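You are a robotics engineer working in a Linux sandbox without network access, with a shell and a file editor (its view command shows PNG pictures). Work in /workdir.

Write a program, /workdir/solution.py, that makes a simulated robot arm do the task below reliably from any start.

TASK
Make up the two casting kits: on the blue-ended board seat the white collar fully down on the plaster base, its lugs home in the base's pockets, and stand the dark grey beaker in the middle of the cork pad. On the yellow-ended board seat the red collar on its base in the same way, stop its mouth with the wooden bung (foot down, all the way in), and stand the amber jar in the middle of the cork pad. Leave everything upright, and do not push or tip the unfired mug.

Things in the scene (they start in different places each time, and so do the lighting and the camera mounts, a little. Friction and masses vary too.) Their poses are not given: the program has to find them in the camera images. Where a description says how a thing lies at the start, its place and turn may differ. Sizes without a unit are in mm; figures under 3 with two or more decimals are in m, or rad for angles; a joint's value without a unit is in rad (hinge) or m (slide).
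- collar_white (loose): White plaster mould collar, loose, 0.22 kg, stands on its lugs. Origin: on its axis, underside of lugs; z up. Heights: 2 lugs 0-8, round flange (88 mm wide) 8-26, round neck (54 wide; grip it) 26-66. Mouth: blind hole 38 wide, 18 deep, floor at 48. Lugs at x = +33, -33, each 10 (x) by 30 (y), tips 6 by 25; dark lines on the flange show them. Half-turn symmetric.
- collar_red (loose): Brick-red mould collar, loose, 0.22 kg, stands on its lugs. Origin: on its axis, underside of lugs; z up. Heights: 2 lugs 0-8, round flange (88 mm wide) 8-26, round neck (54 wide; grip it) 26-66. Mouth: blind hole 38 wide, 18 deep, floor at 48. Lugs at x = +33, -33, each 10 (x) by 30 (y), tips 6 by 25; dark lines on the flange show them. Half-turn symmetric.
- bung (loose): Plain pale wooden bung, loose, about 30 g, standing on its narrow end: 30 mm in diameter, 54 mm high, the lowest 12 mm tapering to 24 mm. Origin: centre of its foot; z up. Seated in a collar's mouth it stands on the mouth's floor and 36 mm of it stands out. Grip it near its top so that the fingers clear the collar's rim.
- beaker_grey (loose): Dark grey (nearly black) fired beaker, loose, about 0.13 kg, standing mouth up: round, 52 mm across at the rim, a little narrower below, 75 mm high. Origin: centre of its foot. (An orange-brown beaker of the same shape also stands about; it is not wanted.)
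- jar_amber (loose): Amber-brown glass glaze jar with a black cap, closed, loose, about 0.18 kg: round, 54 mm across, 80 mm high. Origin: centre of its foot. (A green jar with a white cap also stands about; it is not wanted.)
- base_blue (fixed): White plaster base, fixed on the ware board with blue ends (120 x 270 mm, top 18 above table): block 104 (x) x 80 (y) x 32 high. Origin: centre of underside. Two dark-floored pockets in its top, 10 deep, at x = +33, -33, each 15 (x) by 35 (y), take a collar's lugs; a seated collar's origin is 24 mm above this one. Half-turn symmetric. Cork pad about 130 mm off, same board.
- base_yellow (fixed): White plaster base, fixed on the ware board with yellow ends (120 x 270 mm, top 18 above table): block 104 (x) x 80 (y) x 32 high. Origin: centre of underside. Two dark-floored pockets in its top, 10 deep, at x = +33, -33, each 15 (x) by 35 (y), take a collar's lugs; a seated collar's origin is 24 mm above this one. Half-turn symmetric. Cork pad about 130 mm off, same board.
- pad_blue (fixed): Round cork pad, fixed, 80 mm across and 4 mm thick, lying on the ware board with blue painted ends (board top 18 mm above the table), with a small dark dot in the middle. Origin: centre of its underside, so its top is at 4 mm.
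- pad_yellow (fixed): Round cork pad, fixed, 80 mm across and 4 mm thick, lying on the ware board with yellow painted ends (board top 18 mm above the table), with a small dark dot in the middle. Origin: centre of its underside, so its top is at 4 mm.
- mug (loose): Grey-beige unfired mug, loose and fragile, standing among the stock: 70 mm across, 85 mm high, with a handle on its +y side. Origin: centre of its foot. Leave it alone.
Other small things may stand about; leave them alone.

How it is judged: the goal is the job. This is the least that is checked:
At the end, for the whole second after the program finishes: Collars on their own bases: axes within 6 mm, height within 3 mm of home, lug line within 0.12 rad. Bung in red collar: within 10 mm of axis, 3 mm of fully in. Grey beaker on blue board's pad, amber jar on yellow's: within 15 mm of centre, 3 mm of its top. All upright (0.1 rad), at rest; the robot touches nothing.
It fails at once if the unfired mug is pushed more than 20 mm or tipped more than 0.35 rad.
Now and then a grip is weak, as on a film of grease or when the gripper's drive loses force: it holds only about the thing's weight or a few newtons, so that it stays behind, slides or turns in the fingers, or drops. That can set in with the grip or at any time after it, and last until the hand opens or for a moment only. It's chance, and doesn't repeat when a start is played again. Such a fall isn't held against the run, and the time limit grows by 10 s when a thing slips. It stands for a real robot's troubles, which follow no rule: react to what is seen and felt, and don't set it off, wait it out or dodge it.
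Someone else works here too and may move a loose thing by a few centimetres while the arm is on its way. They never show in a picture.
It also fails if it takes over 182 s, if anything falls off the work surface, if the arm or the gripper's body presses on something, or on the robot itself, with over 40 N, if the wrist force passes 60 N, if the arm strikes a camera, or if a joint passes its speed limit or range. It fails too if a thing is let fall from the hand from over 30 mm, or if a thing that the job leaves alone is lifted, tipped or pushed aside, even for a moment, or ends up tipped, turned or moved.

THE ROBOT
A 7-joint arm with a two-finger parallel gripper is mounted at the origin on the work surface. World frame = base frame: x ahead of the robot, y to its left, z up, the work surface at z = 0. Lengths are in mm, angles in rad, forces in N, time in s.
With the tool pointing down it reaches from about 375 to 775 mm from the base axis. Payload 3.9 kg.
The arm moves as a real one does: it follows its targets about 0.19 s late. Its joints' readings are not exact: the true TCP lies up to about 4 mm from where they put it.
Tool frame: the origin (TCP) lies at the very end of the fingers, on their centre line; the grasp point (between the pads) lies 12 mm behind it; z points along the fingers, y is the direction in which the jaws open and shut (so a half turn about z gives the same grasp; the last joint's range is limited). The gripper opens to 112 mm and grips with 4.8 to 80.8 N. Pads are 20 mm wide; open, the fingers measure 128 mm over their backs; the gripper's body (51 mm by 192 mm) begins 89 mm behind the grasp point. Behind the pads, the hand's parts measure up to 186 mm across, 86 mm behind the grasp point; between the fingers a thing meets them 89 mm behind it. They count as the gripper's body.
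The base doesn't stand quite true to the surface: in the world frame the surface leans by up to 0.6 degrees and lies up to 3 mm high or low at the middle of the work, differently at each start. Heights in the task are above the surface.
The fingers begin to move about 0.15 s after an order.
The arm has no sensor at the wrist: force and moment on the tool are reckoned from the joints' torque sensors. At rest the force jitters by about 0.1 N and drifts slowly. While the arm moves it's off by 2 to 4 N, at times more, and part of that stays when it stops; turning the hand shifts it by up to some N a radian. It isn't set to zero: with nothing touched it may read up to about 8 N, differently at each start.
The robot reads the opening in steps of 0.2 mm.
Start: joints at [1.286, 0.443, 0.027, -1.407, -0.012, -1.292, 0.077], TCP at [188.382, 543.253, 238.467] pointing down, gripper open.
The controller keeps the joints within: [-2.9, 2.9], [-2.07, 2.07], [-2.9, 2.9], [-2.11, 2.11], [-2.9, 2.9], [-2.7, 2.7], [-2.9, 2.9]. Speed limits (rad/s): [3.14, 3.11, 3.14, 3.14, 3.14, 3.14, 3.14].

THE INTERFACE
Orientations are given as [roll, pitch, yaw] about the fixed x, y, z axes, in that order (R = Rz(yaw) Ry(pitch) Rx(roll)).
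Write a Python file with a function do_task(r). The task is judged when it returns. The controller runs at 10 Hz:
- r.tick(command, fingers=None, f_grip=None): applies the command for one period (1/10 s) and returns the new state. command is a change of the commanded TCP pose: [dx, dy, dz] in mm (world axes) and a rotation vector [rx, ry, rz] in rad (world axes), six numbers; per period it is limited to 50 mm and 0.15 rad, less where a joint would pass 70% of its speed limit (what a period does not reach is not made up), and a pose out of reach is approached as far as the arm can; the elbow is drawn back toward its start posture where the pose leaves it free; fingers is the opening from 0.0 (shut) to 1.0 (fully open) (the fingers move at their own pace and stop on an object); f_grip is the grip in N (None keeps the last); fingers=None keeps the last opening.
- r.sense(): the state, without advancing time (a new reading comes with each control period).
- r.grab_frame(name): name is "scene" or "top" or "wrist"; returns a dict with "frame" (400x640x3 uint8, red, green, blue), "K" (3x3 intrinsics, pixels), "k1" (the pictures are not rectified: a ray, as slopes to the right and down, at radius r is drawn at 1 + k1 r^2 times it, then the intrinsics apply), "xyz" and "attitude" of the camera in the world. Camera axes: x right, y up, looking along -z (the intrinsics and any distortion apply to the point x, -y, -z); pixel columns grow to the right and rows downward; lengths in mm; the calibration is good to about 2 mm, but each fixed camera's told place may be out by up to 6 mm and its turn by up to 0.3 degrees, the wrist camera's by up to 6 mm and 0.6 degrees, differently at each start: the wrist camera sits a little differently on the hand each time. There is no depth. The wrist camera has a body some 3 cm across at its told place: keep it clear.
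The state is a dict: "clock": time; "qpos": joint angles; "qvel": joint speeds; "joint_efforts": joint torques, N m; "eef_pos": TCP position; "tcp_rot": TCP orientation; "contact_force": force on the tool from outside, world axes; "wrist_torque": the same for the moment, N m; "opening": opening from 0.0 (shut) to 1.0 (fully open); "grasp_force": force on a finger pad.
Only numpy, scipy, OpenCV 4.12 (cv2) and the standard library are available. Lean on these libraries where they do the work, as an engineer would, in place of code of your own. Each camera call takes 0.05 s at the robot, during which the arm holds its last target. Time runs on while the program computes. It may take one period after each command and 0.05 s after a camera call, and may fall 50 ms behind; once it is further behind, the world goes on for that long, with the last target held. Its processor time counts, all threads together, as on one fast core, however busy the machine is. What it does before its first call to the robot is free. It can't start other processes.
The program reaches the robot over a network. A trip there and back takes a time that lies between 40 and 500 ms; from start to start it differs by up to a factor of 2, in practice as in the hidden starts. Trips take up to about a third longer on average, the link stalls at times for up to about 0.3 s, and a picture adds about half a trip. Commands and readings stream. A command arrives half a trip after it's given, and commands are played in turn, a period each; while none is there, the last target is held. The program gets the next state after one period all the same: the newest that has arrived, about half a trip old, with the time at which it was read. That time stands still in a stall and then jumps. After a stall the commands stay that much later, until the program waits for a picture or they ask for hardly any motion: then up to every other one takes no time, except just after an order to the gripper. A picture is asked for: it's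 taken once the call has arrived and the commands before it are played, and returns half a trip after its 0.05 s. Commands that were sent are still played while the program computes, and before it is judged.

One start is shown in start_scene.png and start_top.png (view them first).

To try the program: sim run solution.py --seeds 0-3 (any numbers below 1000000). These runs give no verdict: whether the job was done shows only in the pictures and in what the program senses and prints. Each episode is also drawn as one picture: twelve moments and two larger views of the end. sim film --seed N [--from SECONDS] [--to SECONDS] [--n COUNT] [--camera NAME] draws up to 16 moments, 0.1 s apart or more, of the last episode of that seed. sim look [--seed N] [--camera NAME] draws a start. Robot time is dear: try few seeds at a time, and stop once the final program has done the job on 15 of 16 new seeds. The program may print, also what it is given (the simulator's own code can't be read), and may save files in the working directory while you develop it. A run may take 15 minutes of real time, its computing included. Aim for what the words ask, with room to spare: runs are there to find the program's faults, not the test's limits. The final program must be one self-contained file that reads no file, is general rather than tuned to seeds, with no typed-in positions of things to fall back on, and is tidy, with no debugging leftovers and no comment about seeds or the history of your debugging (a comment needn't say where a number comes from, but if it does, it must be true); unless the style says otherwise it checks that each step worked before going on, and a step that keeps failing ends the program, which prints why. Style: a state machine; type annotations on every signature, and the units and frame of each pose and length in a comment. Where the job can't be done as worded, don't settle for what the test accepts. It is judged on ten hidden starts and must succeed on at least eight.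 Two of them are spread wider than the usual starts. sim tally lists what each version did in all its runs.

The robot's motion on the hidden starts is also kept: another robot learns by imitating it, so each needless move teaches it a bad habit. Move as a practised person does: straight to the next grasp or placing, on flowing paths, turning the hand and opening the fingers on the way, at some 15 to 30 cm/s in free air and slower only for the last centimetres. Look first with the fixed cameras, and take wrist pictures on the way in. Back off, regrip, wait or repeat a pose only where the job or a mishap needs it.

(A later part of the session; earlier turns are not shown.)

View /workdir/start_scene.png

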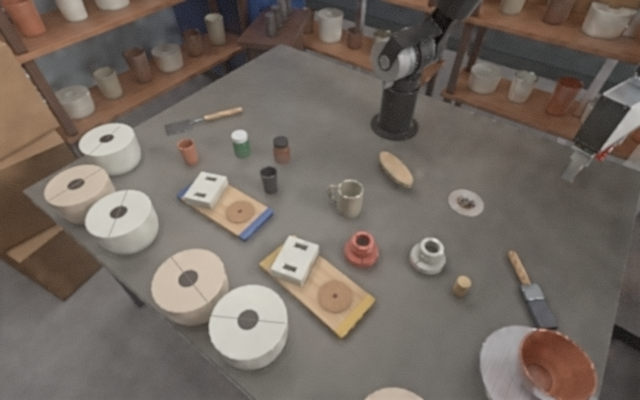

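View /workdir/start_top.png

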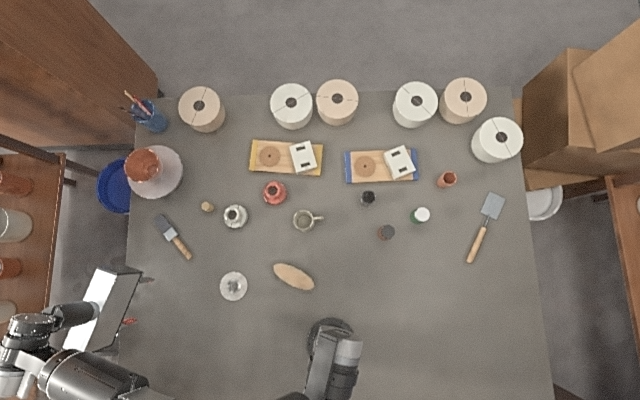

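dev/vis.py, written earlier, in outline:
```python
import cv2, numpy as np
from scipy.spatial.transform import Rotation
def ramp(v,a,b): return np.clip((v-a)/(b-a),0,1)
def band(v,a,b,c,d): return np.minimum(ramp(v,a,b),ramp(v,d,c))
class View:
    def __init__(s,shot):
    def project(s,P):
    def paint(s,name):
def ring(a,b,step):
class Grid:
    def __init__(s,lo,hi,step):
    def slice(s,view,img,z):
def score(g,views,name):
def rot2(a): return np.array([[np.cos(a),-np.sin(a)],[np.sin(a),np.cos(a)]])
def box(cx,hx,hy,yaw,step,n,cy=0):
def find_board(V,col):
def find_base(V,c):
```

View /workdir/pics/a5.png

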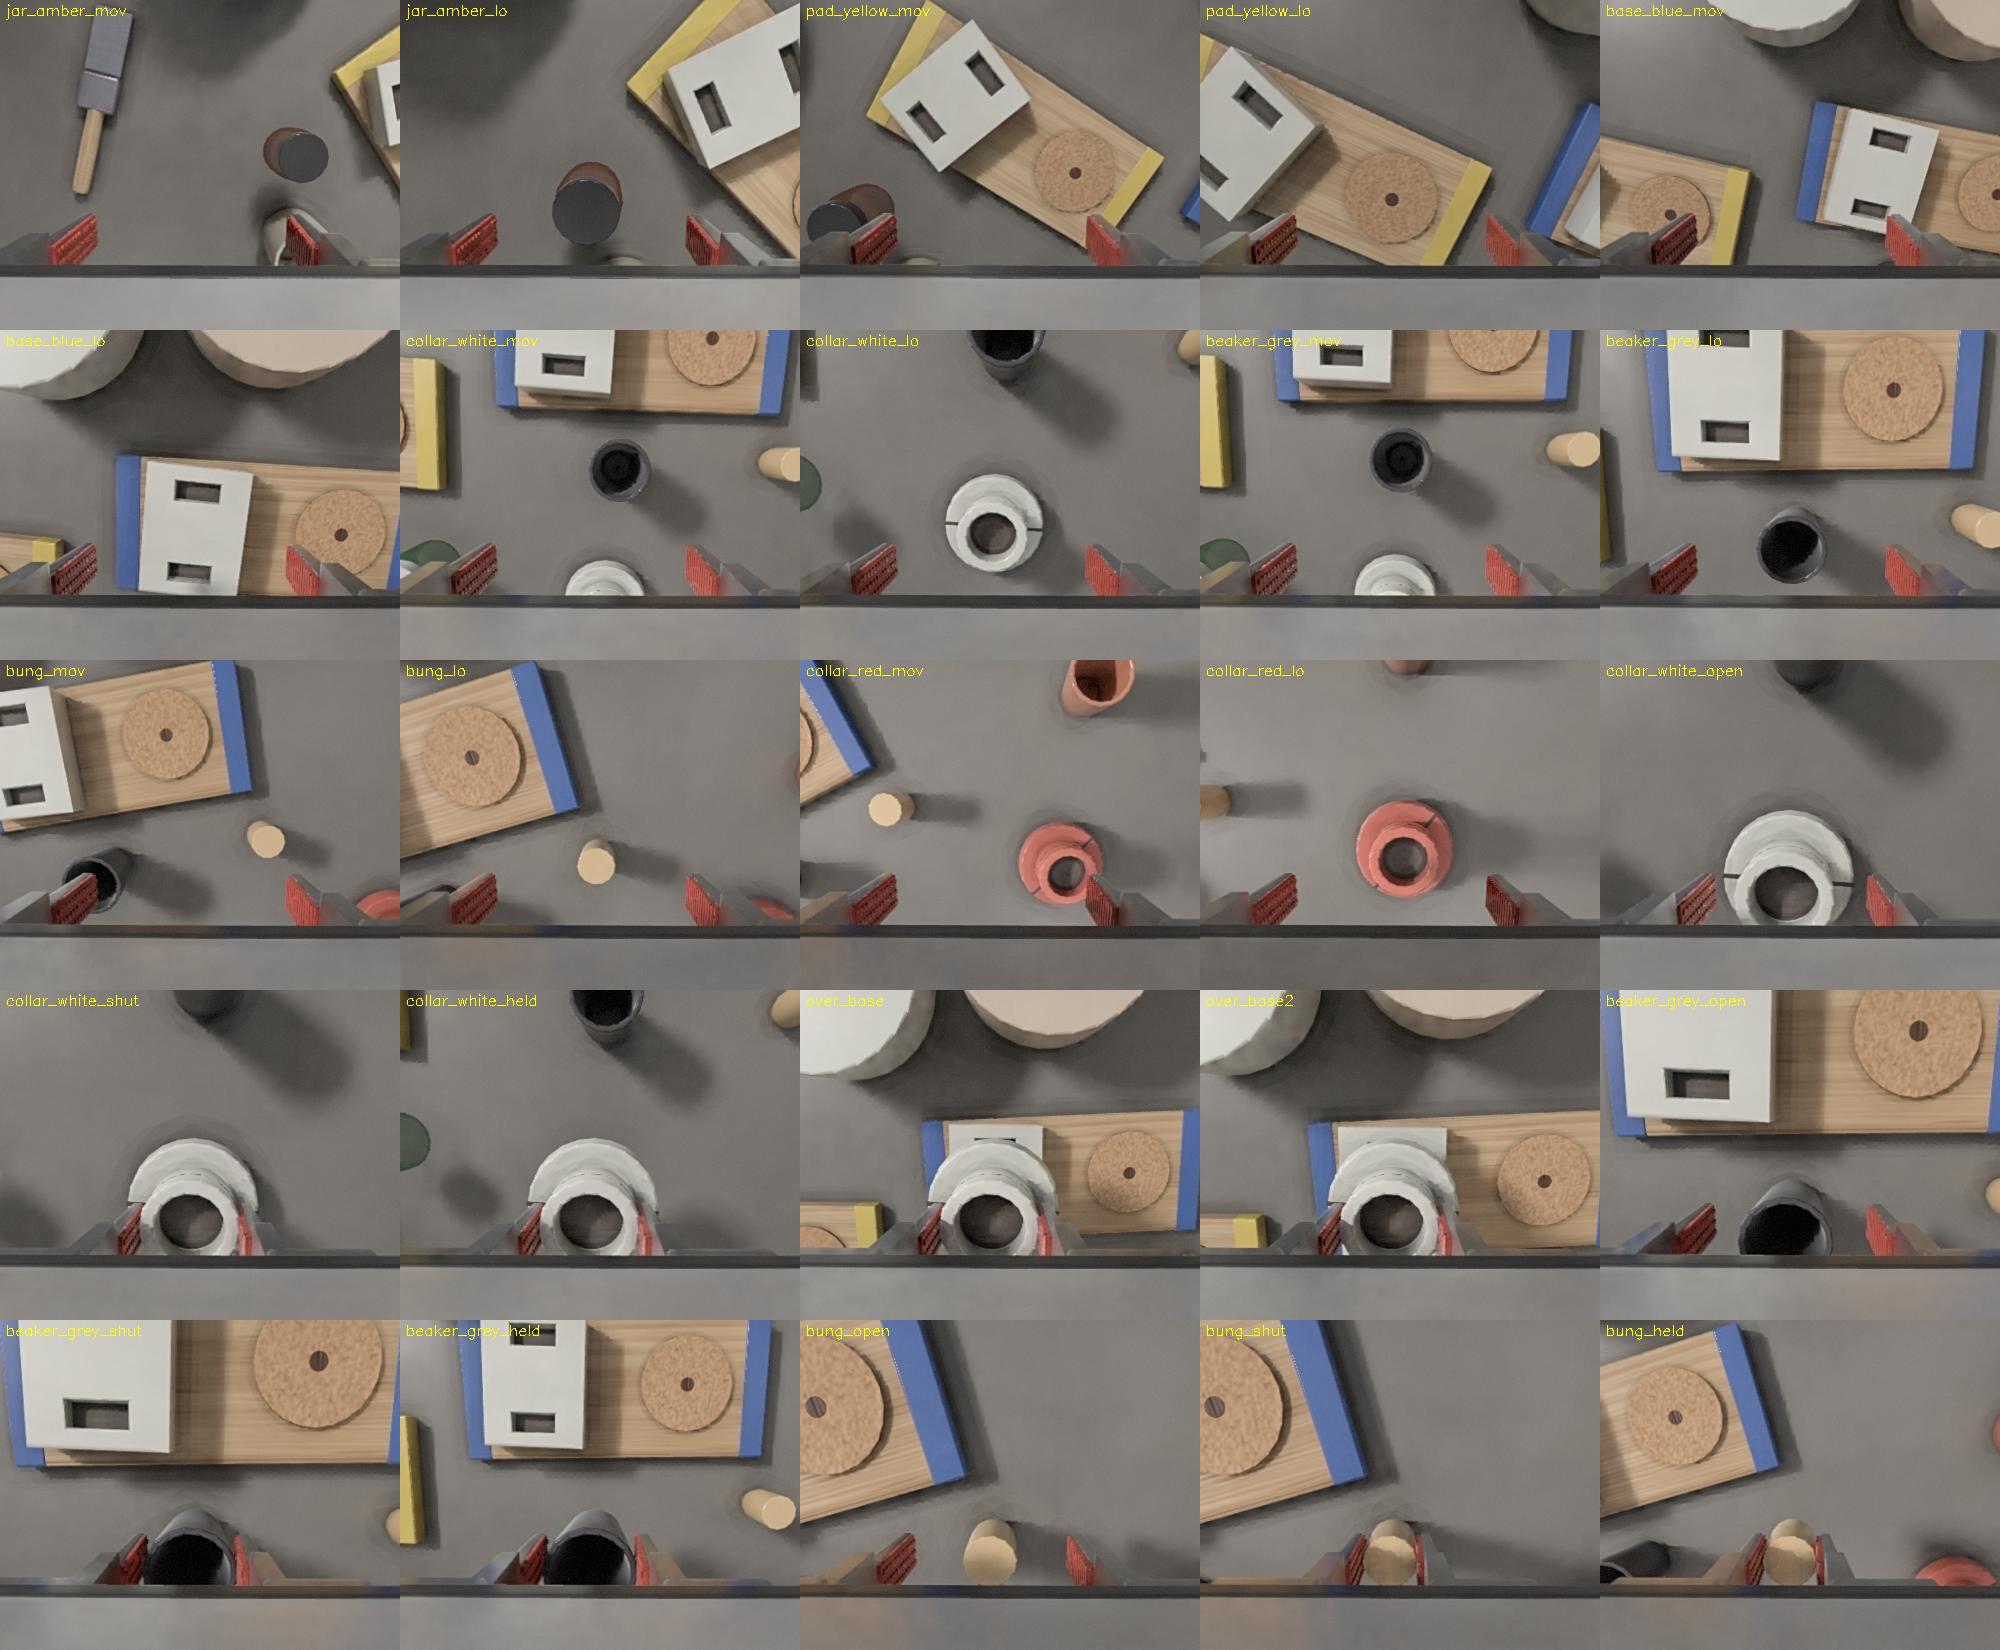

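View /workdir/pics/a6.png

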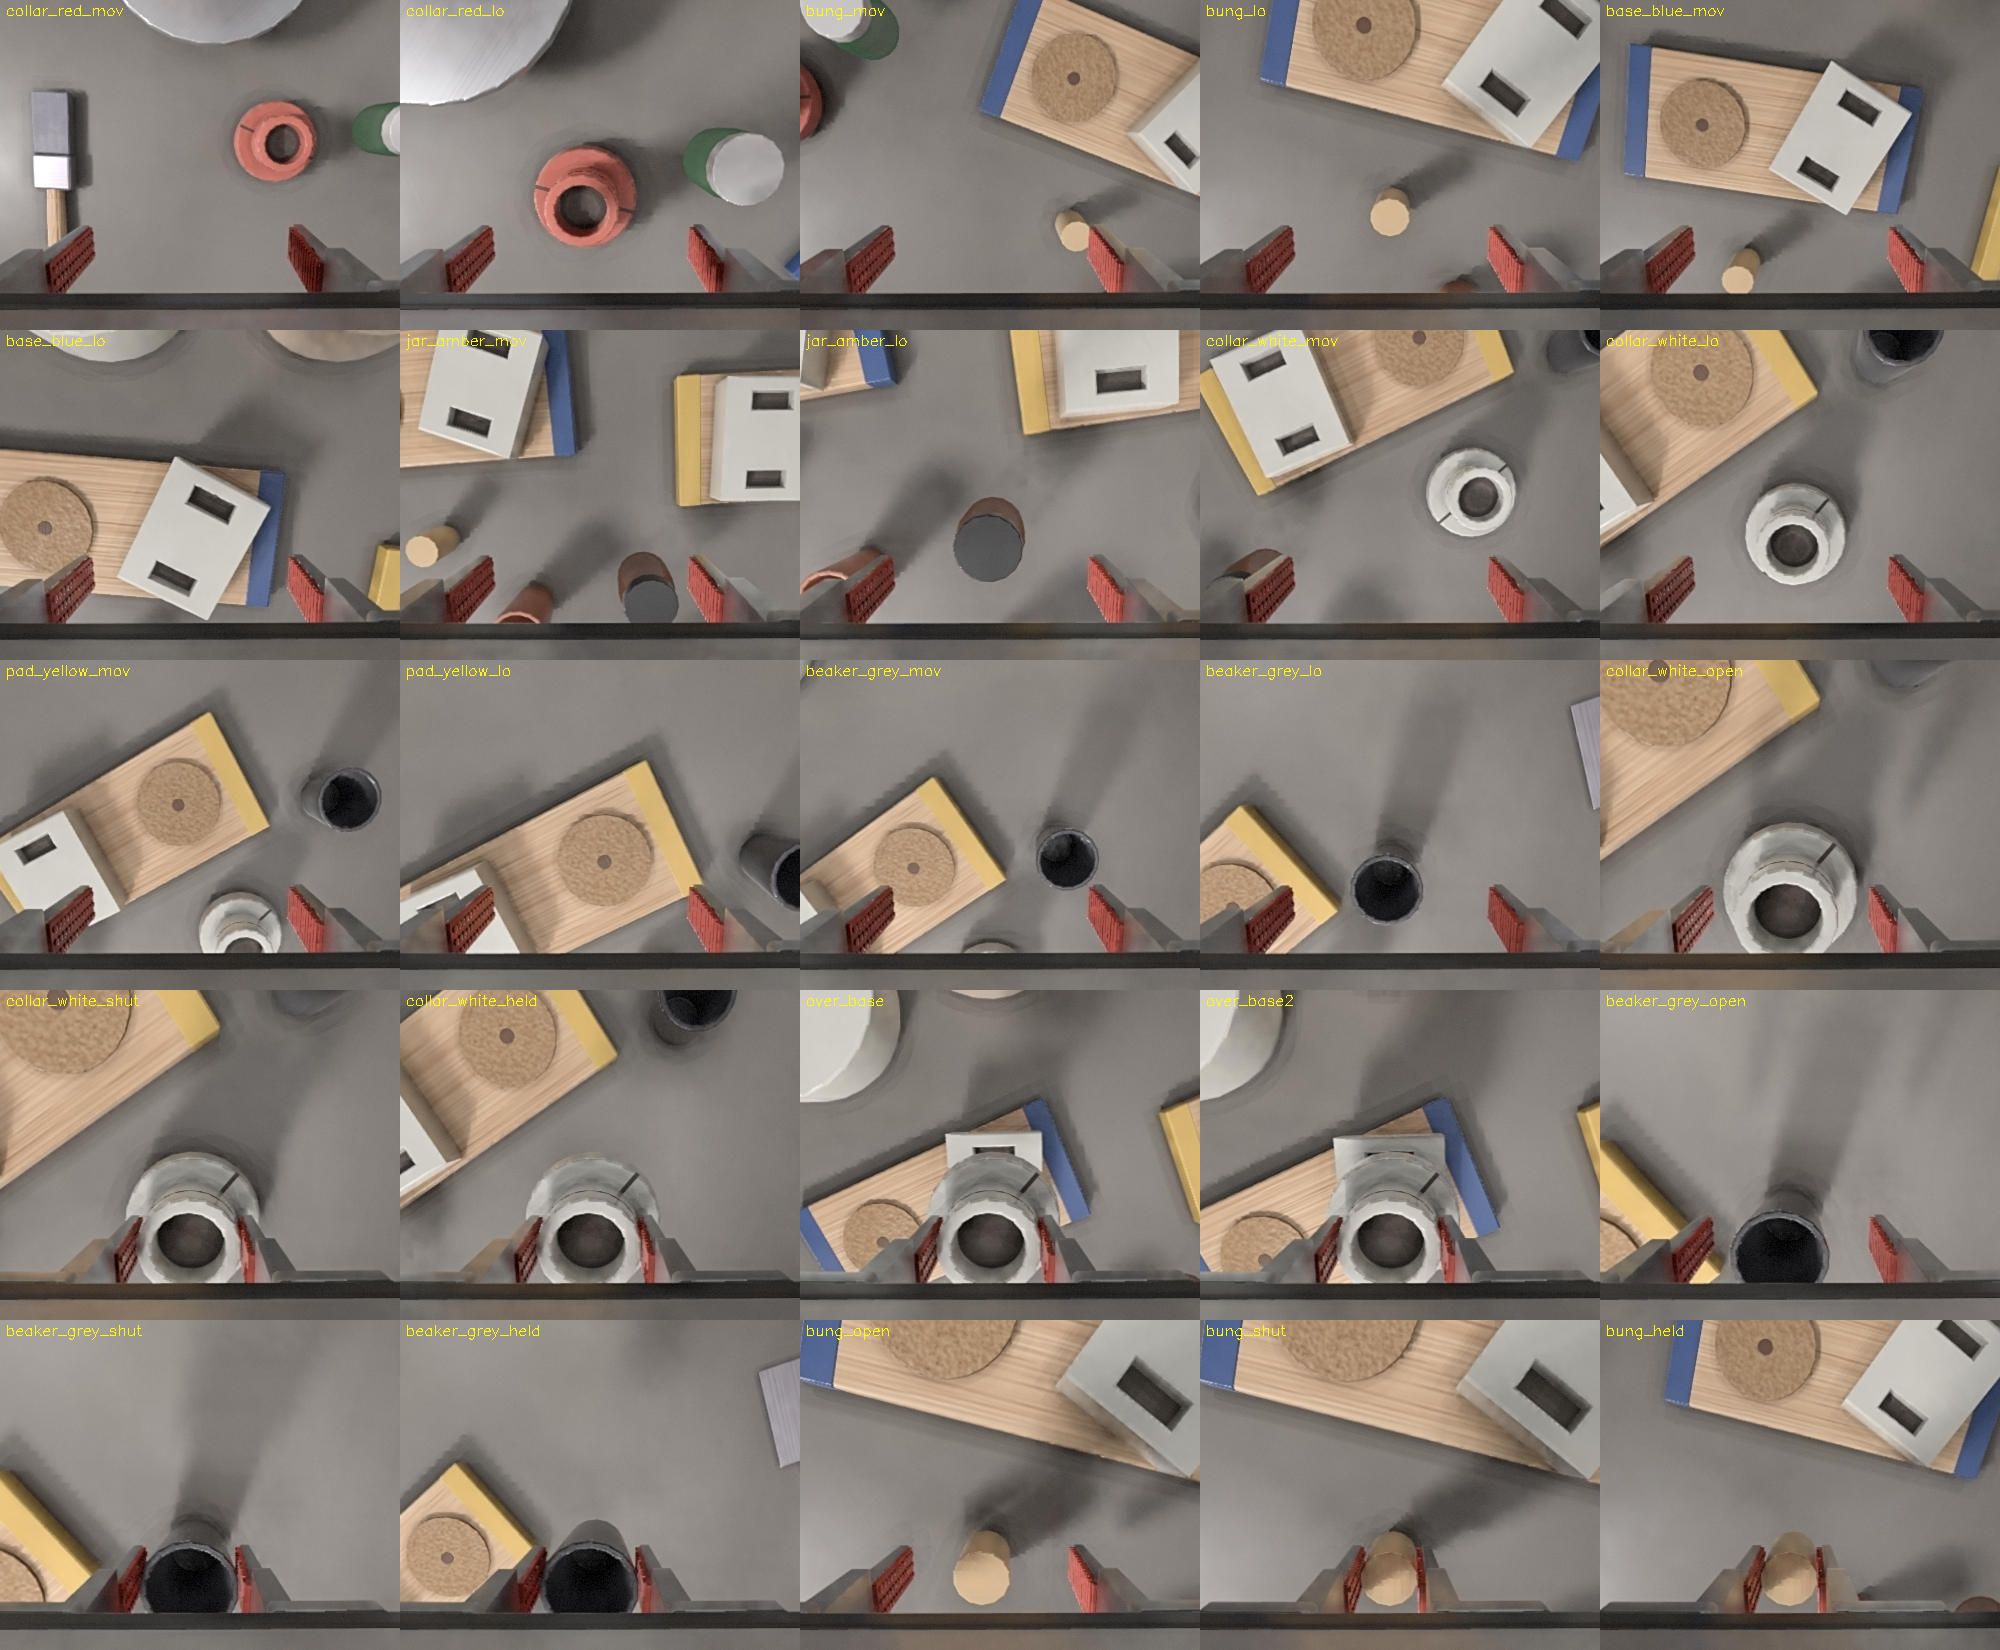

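```bash
cd /workdir; cat > dev/v2.py <<'E'
import sys,pickle;sys.path.insert(0,'dev')
from vis import *
ims=[]
for s in (5,6):
    P,log,pics=pickle.load(open(f'data/e{s}.pkl','rb'))
    for n,f,st,p in pics:
        if n in('collar_white_lo','collar_red_lo','jar_amber_lo','beaker_grey_lo','bung_lo','base_blue_lo','collar_white_held','beaker_grey_held'):
            ims.append(cv2.resize(f['frame'][135:285,225:375,::-1],None,fx=3.3,fy=3.3,interpolation=cv2.INTER_CUBIC))
cv2.imwrite(f'pics/a.png',np.vstack([np.hstack(ims[i:i+4]) for i in range(0,16,4)]))
E
python3 dev/v2.py
```

View /workdir/pics/a.png

View /workdir/pics/film_20_5.png

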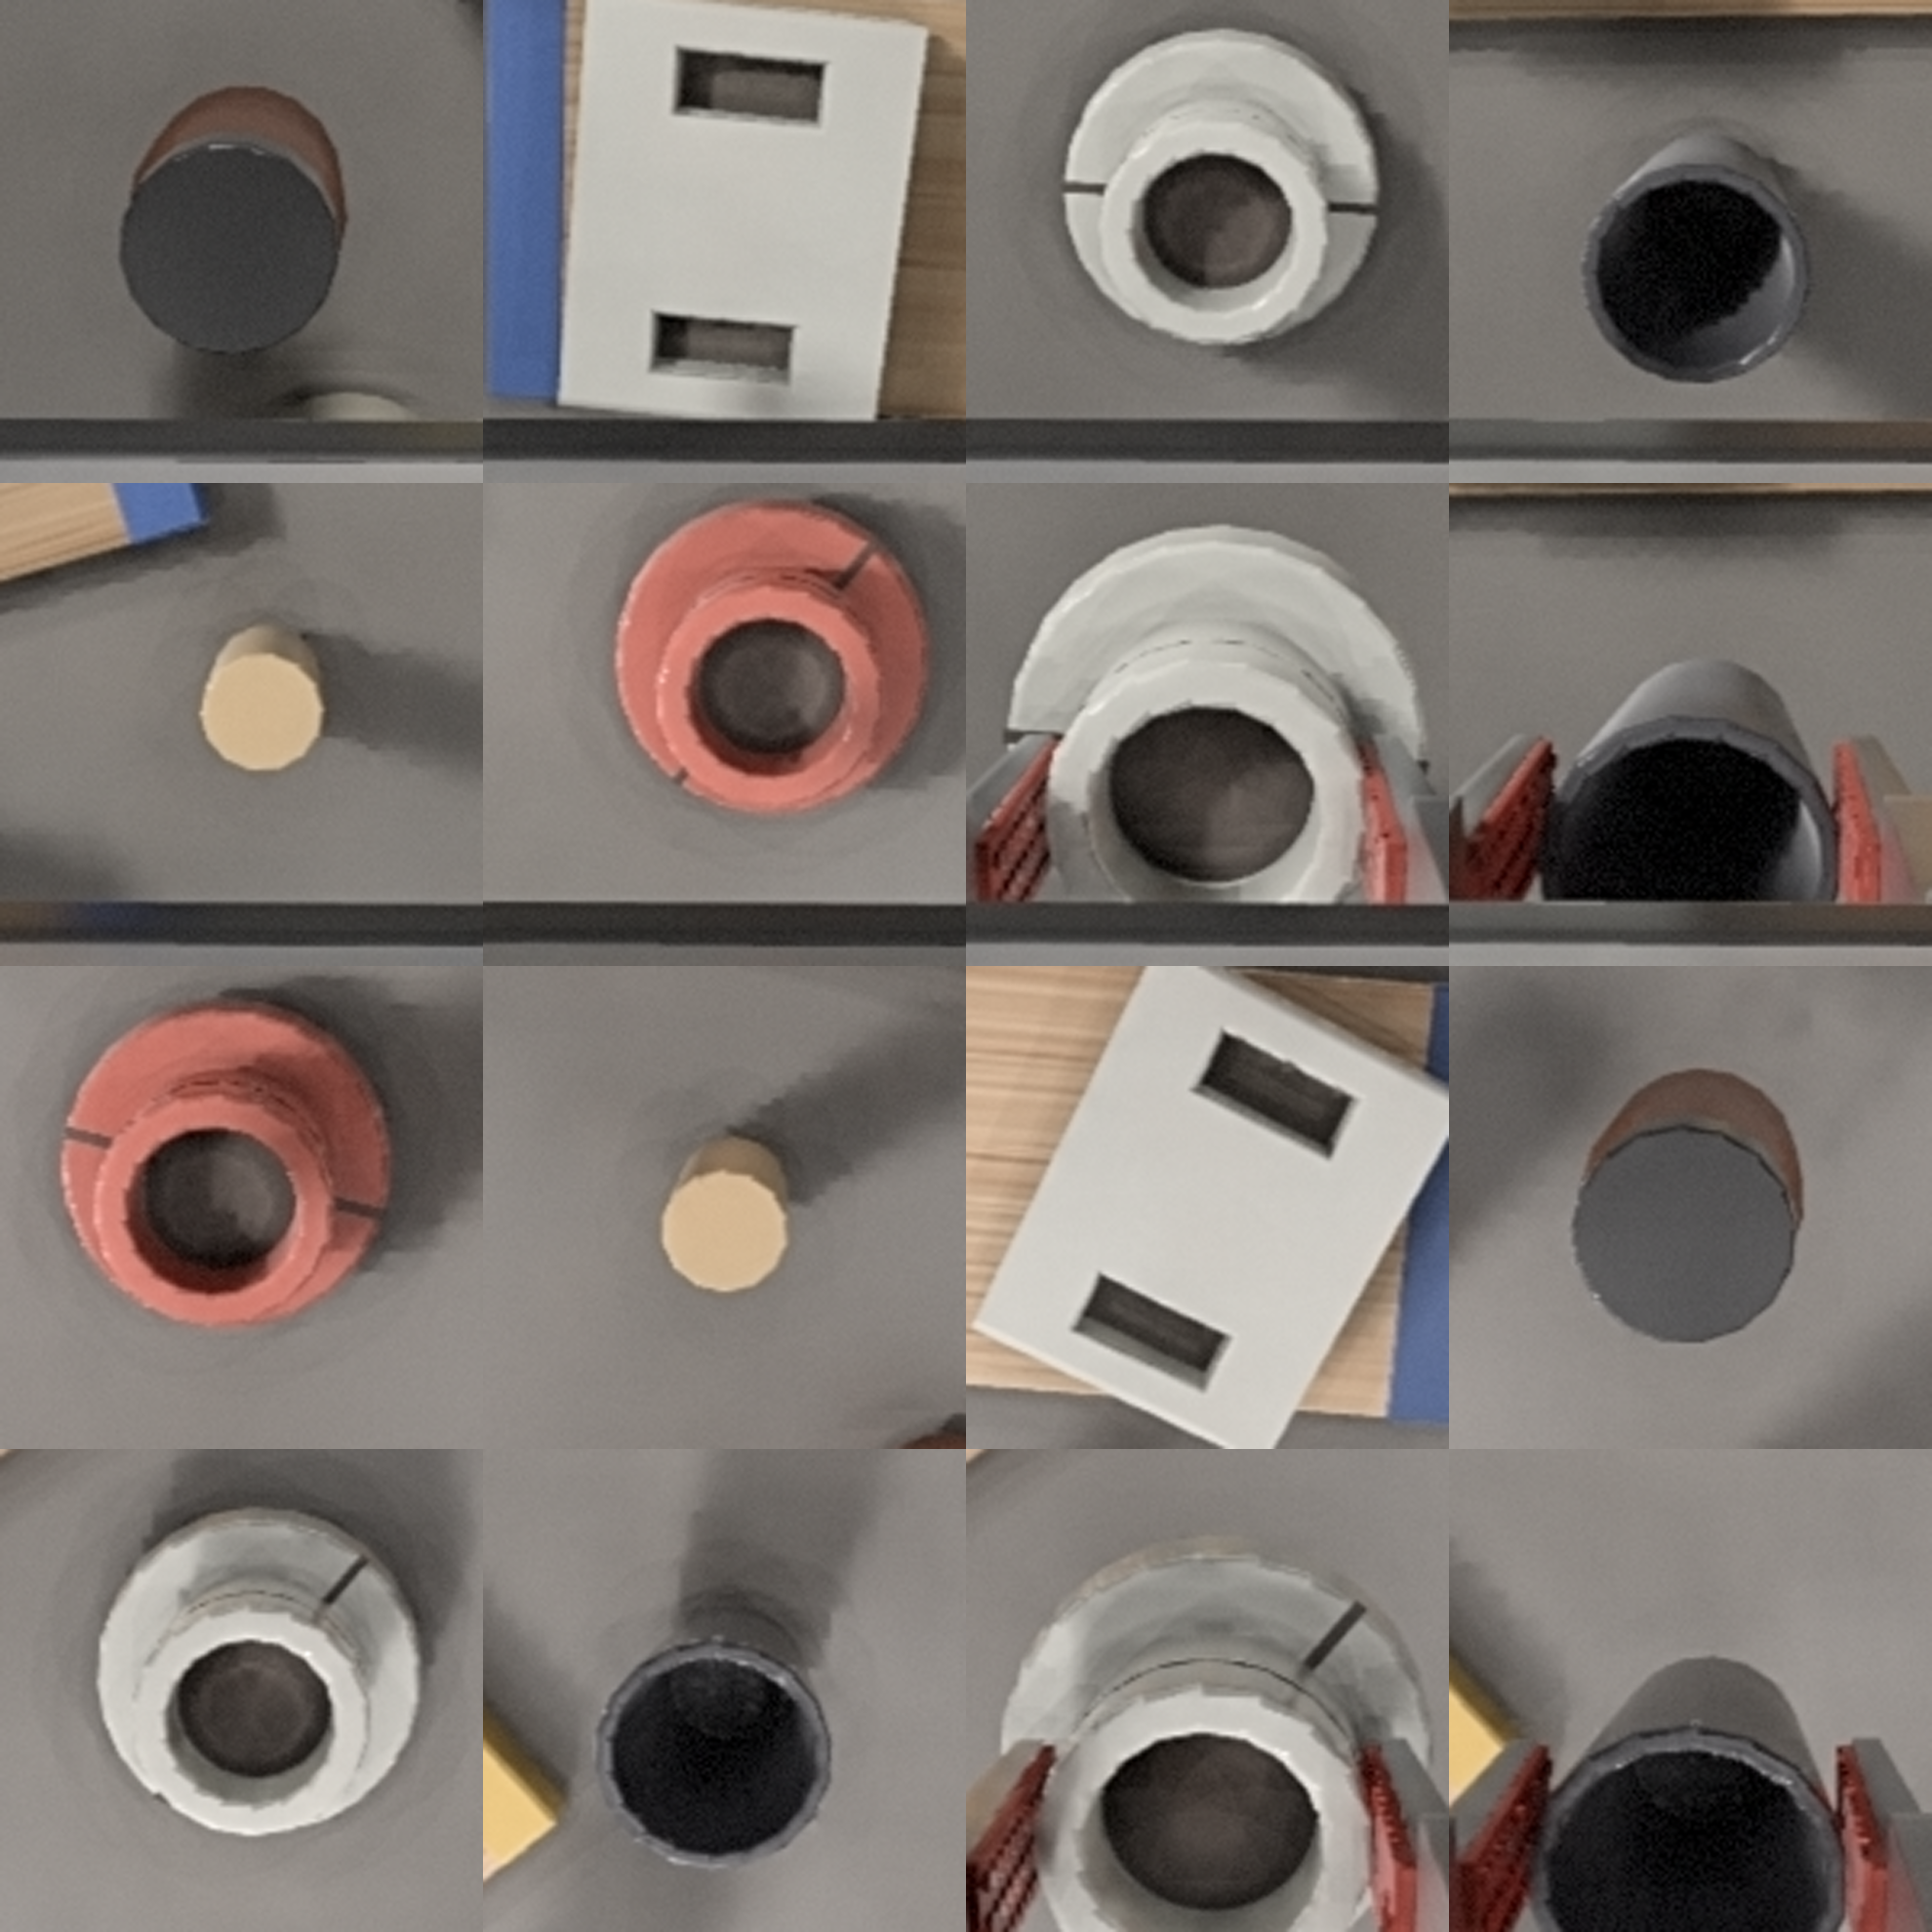

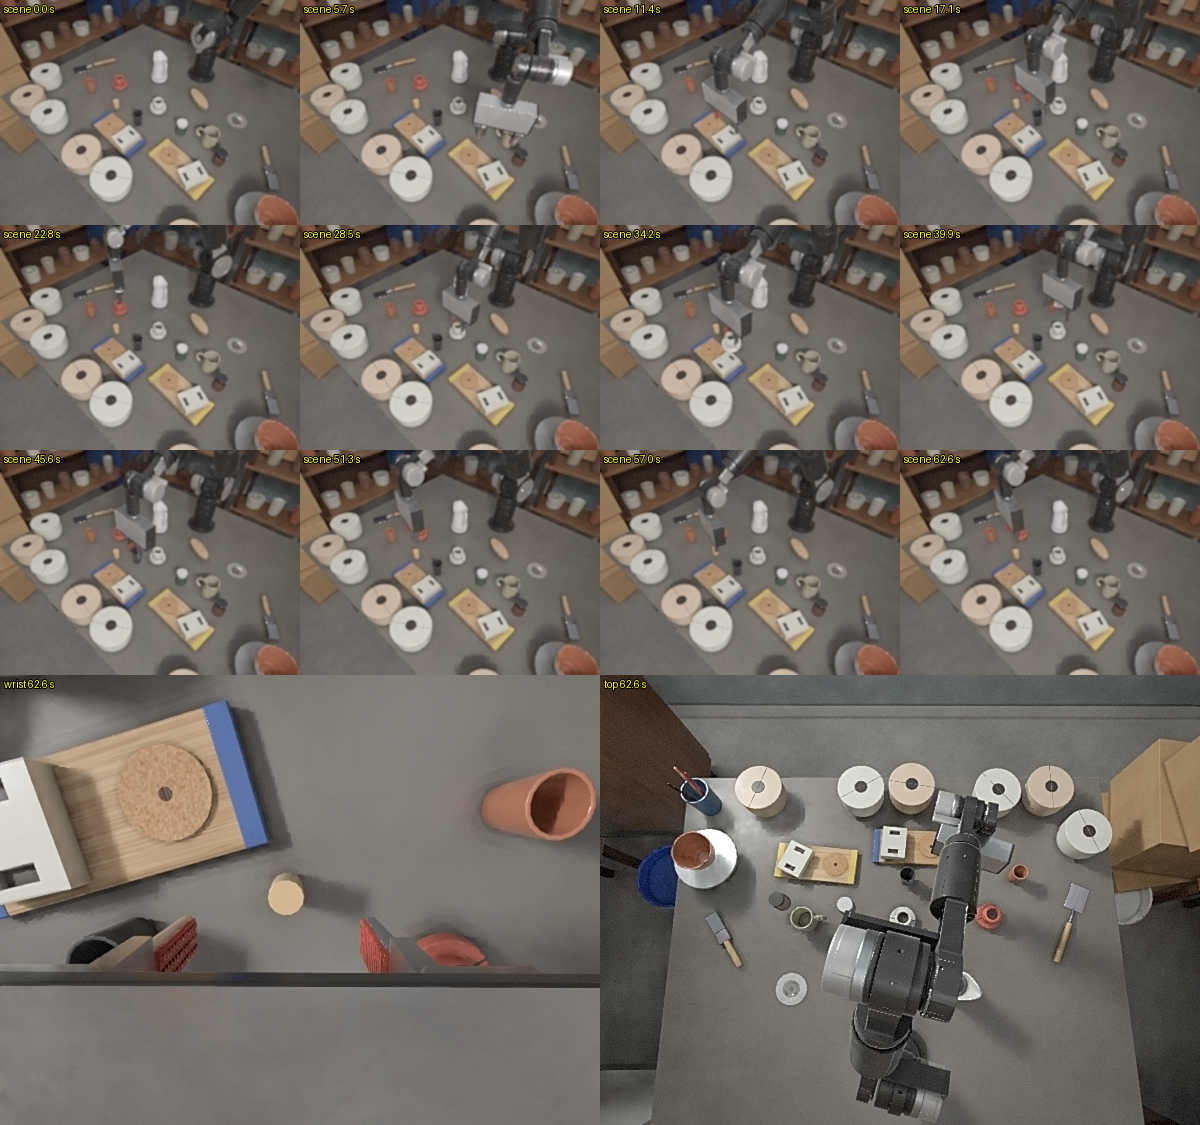

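```bash
cd /workdir; cat > dev/hand.py <<'E'
import sys,pickle;sys.path.insert(0,'dev')
from vis import *
from scipy.optimize import least_squares
np.set_printoptions(precision=2,suppress=True,linewidth=200)
# joint fit of the hand geometry and each start's mount, in the tool frame
D=[]
for s in range(16):
    d=pickle.load(open(f'data/g{s}.pkl','rb'));w=d['wrist'];st=d['s'];Rt=Rotation.from_euler('xyz',st['tcp_rot'])
    v=View(w);v.pos=Rt.inv().apply(v.pos-st['eef_pos']);v.rot=Rt.inv().as_matrix()@v.rot;D.append(v)
def model(g):
    w,t,ztip,xe,ze,yi=g;P=[];Tn=[];N=[]
    for sg in(-1,1):
        for x in np.linspace(-.7,.7,8):P.append([x*w,sg*yi,ztip]);Tn.append([1,0,0]);N.append([0,-sg,0])
        for z in np.linspace(-4,-44,12):P.append([w,sg*(yi+t),z]);Tn.append([0,0,1]);N.append([1,0,0])
        for z in np.linspace(-3,-20,8):P.append([-w,sg*yi,z]);Tn.append([0,0,1]);N.append([-1,0,0])
    for y in np.r_[np.linspace(-30,35,14),np.linspace(-65,-58,3),np.linspace(68,85,3)]:P.append([xe,y,ze]);Tn.append([0,1,0]);N.append([1,0,0])
    return map(np.array,(P,Tn,N))
def pr(v,m,P): return v.project(Rotation.from_rotvec(m[3:]*.001).apply(P-v.pos)+v.pos+m[:3]).astype(float)
def pr(v,m,P):
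    p=(Rotation.from_rotvec(m[3:]*.001).apply(P-v.pos)+m[:3])@v.rot;u=p[:,:2]/p[:,2:];u=u*(1+v.k1*(u*u).sum(1,keepdims=True));return u*v.K[0,0]+v.K[:2,2]
g=np.array([9,2,0,18.,-97,56]);M=np.zeros((16,6))
def meas(v,m,g,reach):
    P,Tn,N=model(g);u=pr(v,m,P);t=pr(v,m,P+Tn)-u;n=np.c_[t[:,1],-t[:,0]];n/=np.linalg.norm(n,axis=1,keepdims=True);n*=np.sign(((pr(v,m,P+N)-u)*n).sum(1))[:,None]
    o=np.arange(-reach-1,reach+1.01,.25)[None]*np.ones((len(P),1));o[56:]*=2.5 if reach>3 else 1
    c=cv2.remap(cv2.GaussianBlur(v.rgb,(0,0),.6),(u[:,None]+o[...,None]*n[:,None]).astype('f4'),None,cv2.INTER_CUBIC)
    f=(c[...,0]-c[...,1])/(c[...,0]+c[...,1]+20);f[56:]=-c[56:].mean(-1)/200
    gr=f[:,:-8]-f[:,8:];i=gr.argmax(1);return u+n*o[np.arange(len(P)),i+4][:,None],n
for it,reach in enumerate((10,10,5,3,2)):
    E=[meas(v,m,g,reach) for v,m in zip(D,M)]
    def res(x):
        P,_,_=model(x[:6]);m=x[6:].reshape(16,6)
        return np.r_[np.concatenate([((pr(v,a,P)-e)*n).sum(1)*2 for v,a,(e,n) in zip(D,m,E)]),(m/[2.5,2.5,2.5,4.5,4.5,4.5]).ravel(),(x[5]-56)*(0 if len(sys.argv)>1 else 100)]
    o=least_squares(res,np.r_[g,M.ravel()],loss='soft_l1');g=o.x[:6];M=o.x[6:].reshape(16,6);print(g,np.median(abs(o.fun))/2)
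print(M,M.mean(0));print(o.fun[:76*16].reshape(16,76).mean(0)/2)
ims=[]
for v,m in zip(D[:6],M):
    im=cv2.resize(v.rgb[:,:,::-1].astype('u1'),None,fx=3,fy=3,interpolation=cv2.INTER_CUBIC)
    for u in pr(v,m,next(model(g))):cv2.circle(im,tuple(((u+.5)*3).astype(int)),1,(0,255,0),-1)
    ims.append(im[620:940])
cv2.imwrite('pics/a.png',np.vstack(ims))
E
python3 dev/hand.py
```

View /workdir/pics/a.png

```text
[   8.47    3.98   -0.95   28.27 -112.15   56.  ] 0.4291132220530792
[   8.63    3.84   -3.18   27.85 -113.1    56.  ] 0.4272629271163024
[   8.35    4.41   -2.63   27.41 -111.45   56.  ] 0.42415872239225116
[   8.29    4.59   -2.46   25.21 -107.     56.  ] 0.31889278560318146
[   8.44    4.45   -2.83   23.89 -104.85   56.  ] 0.3006193890025536
[[ -3.91   0.79  -0.93   2.28   6.43  -4.  ]
 [ -2.6   -5.78   0.66  -3.92  -0.23  -5.54]
 [ -5.12   0.06   1.92  -4.37   5.38   5.36]
 [  0.27  -0.16  -1.66   3.     0.34  -0.11]
 [  1.24  -1.36   5.99  -1.38   0.98  -7.65]
 [  3.87   0.47   3.22  -3.83   5.64   3.54]
 [ -0.54   1.9   -2.17   6.32  -3.69  -2.93]
 [ -0.02  -1.91   0.63   2.8   -5.06  -5.06]
 [ -2.3   -1.33   0.69   3.3    2.28   6.31]
 [ -1.81   1.31  -1.07  -3.02  13.78  -2.67]
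 [ -3.75  -1.26   4.94  15.71  -1.28   0.07]
 [ -4.99  -0.75   2.7  -11.27   5.35  -1.52]
 [  1.17  -1.17  -2.85   0.1    4.94  -1.07]
 [ -1.82   1.54  -1.95  -5.94  11.59  -0.82]
 [ -3.5    0.53  -0.34   0.76   7.87  -3.51]
 [  1.42  -6.25  -2.33  -0.25  -5.01  -1.27]] [-1.4  -0.83  0.47  0.02  3.08 -1.3 ]
[ 0.05  0.02 -0.08 -0.19 -0.11  0.14 -0.08 -0.26  0.24  0.05  0.01  0.34  0.1   0.33 -0.06  0.34  0.46  0.38  0.25  0.04  0.97  0.25  0.16  0.12  0.61  0.1   0.48  0.39 -0.08  0.15  0.15  0.17  0.2
  0.13  0.13 -0.02 -0.18  0.02 -0.15 -0.04  0.27  0.13 -0.09  0.11 -0.14  0.11  0.48  1.04  0.2   0.03 -0.12 -0.12 -0.29 -0.1  -0.04 -0.29  0.72  0.43  0.28  0.13  0.13  0.04  0.05  0.07  0.01 -0.03
 -0.02  0.03  0.06  0.04 -0.37 -0.67 -0.55 -0.57 -0.77  0.01]
```

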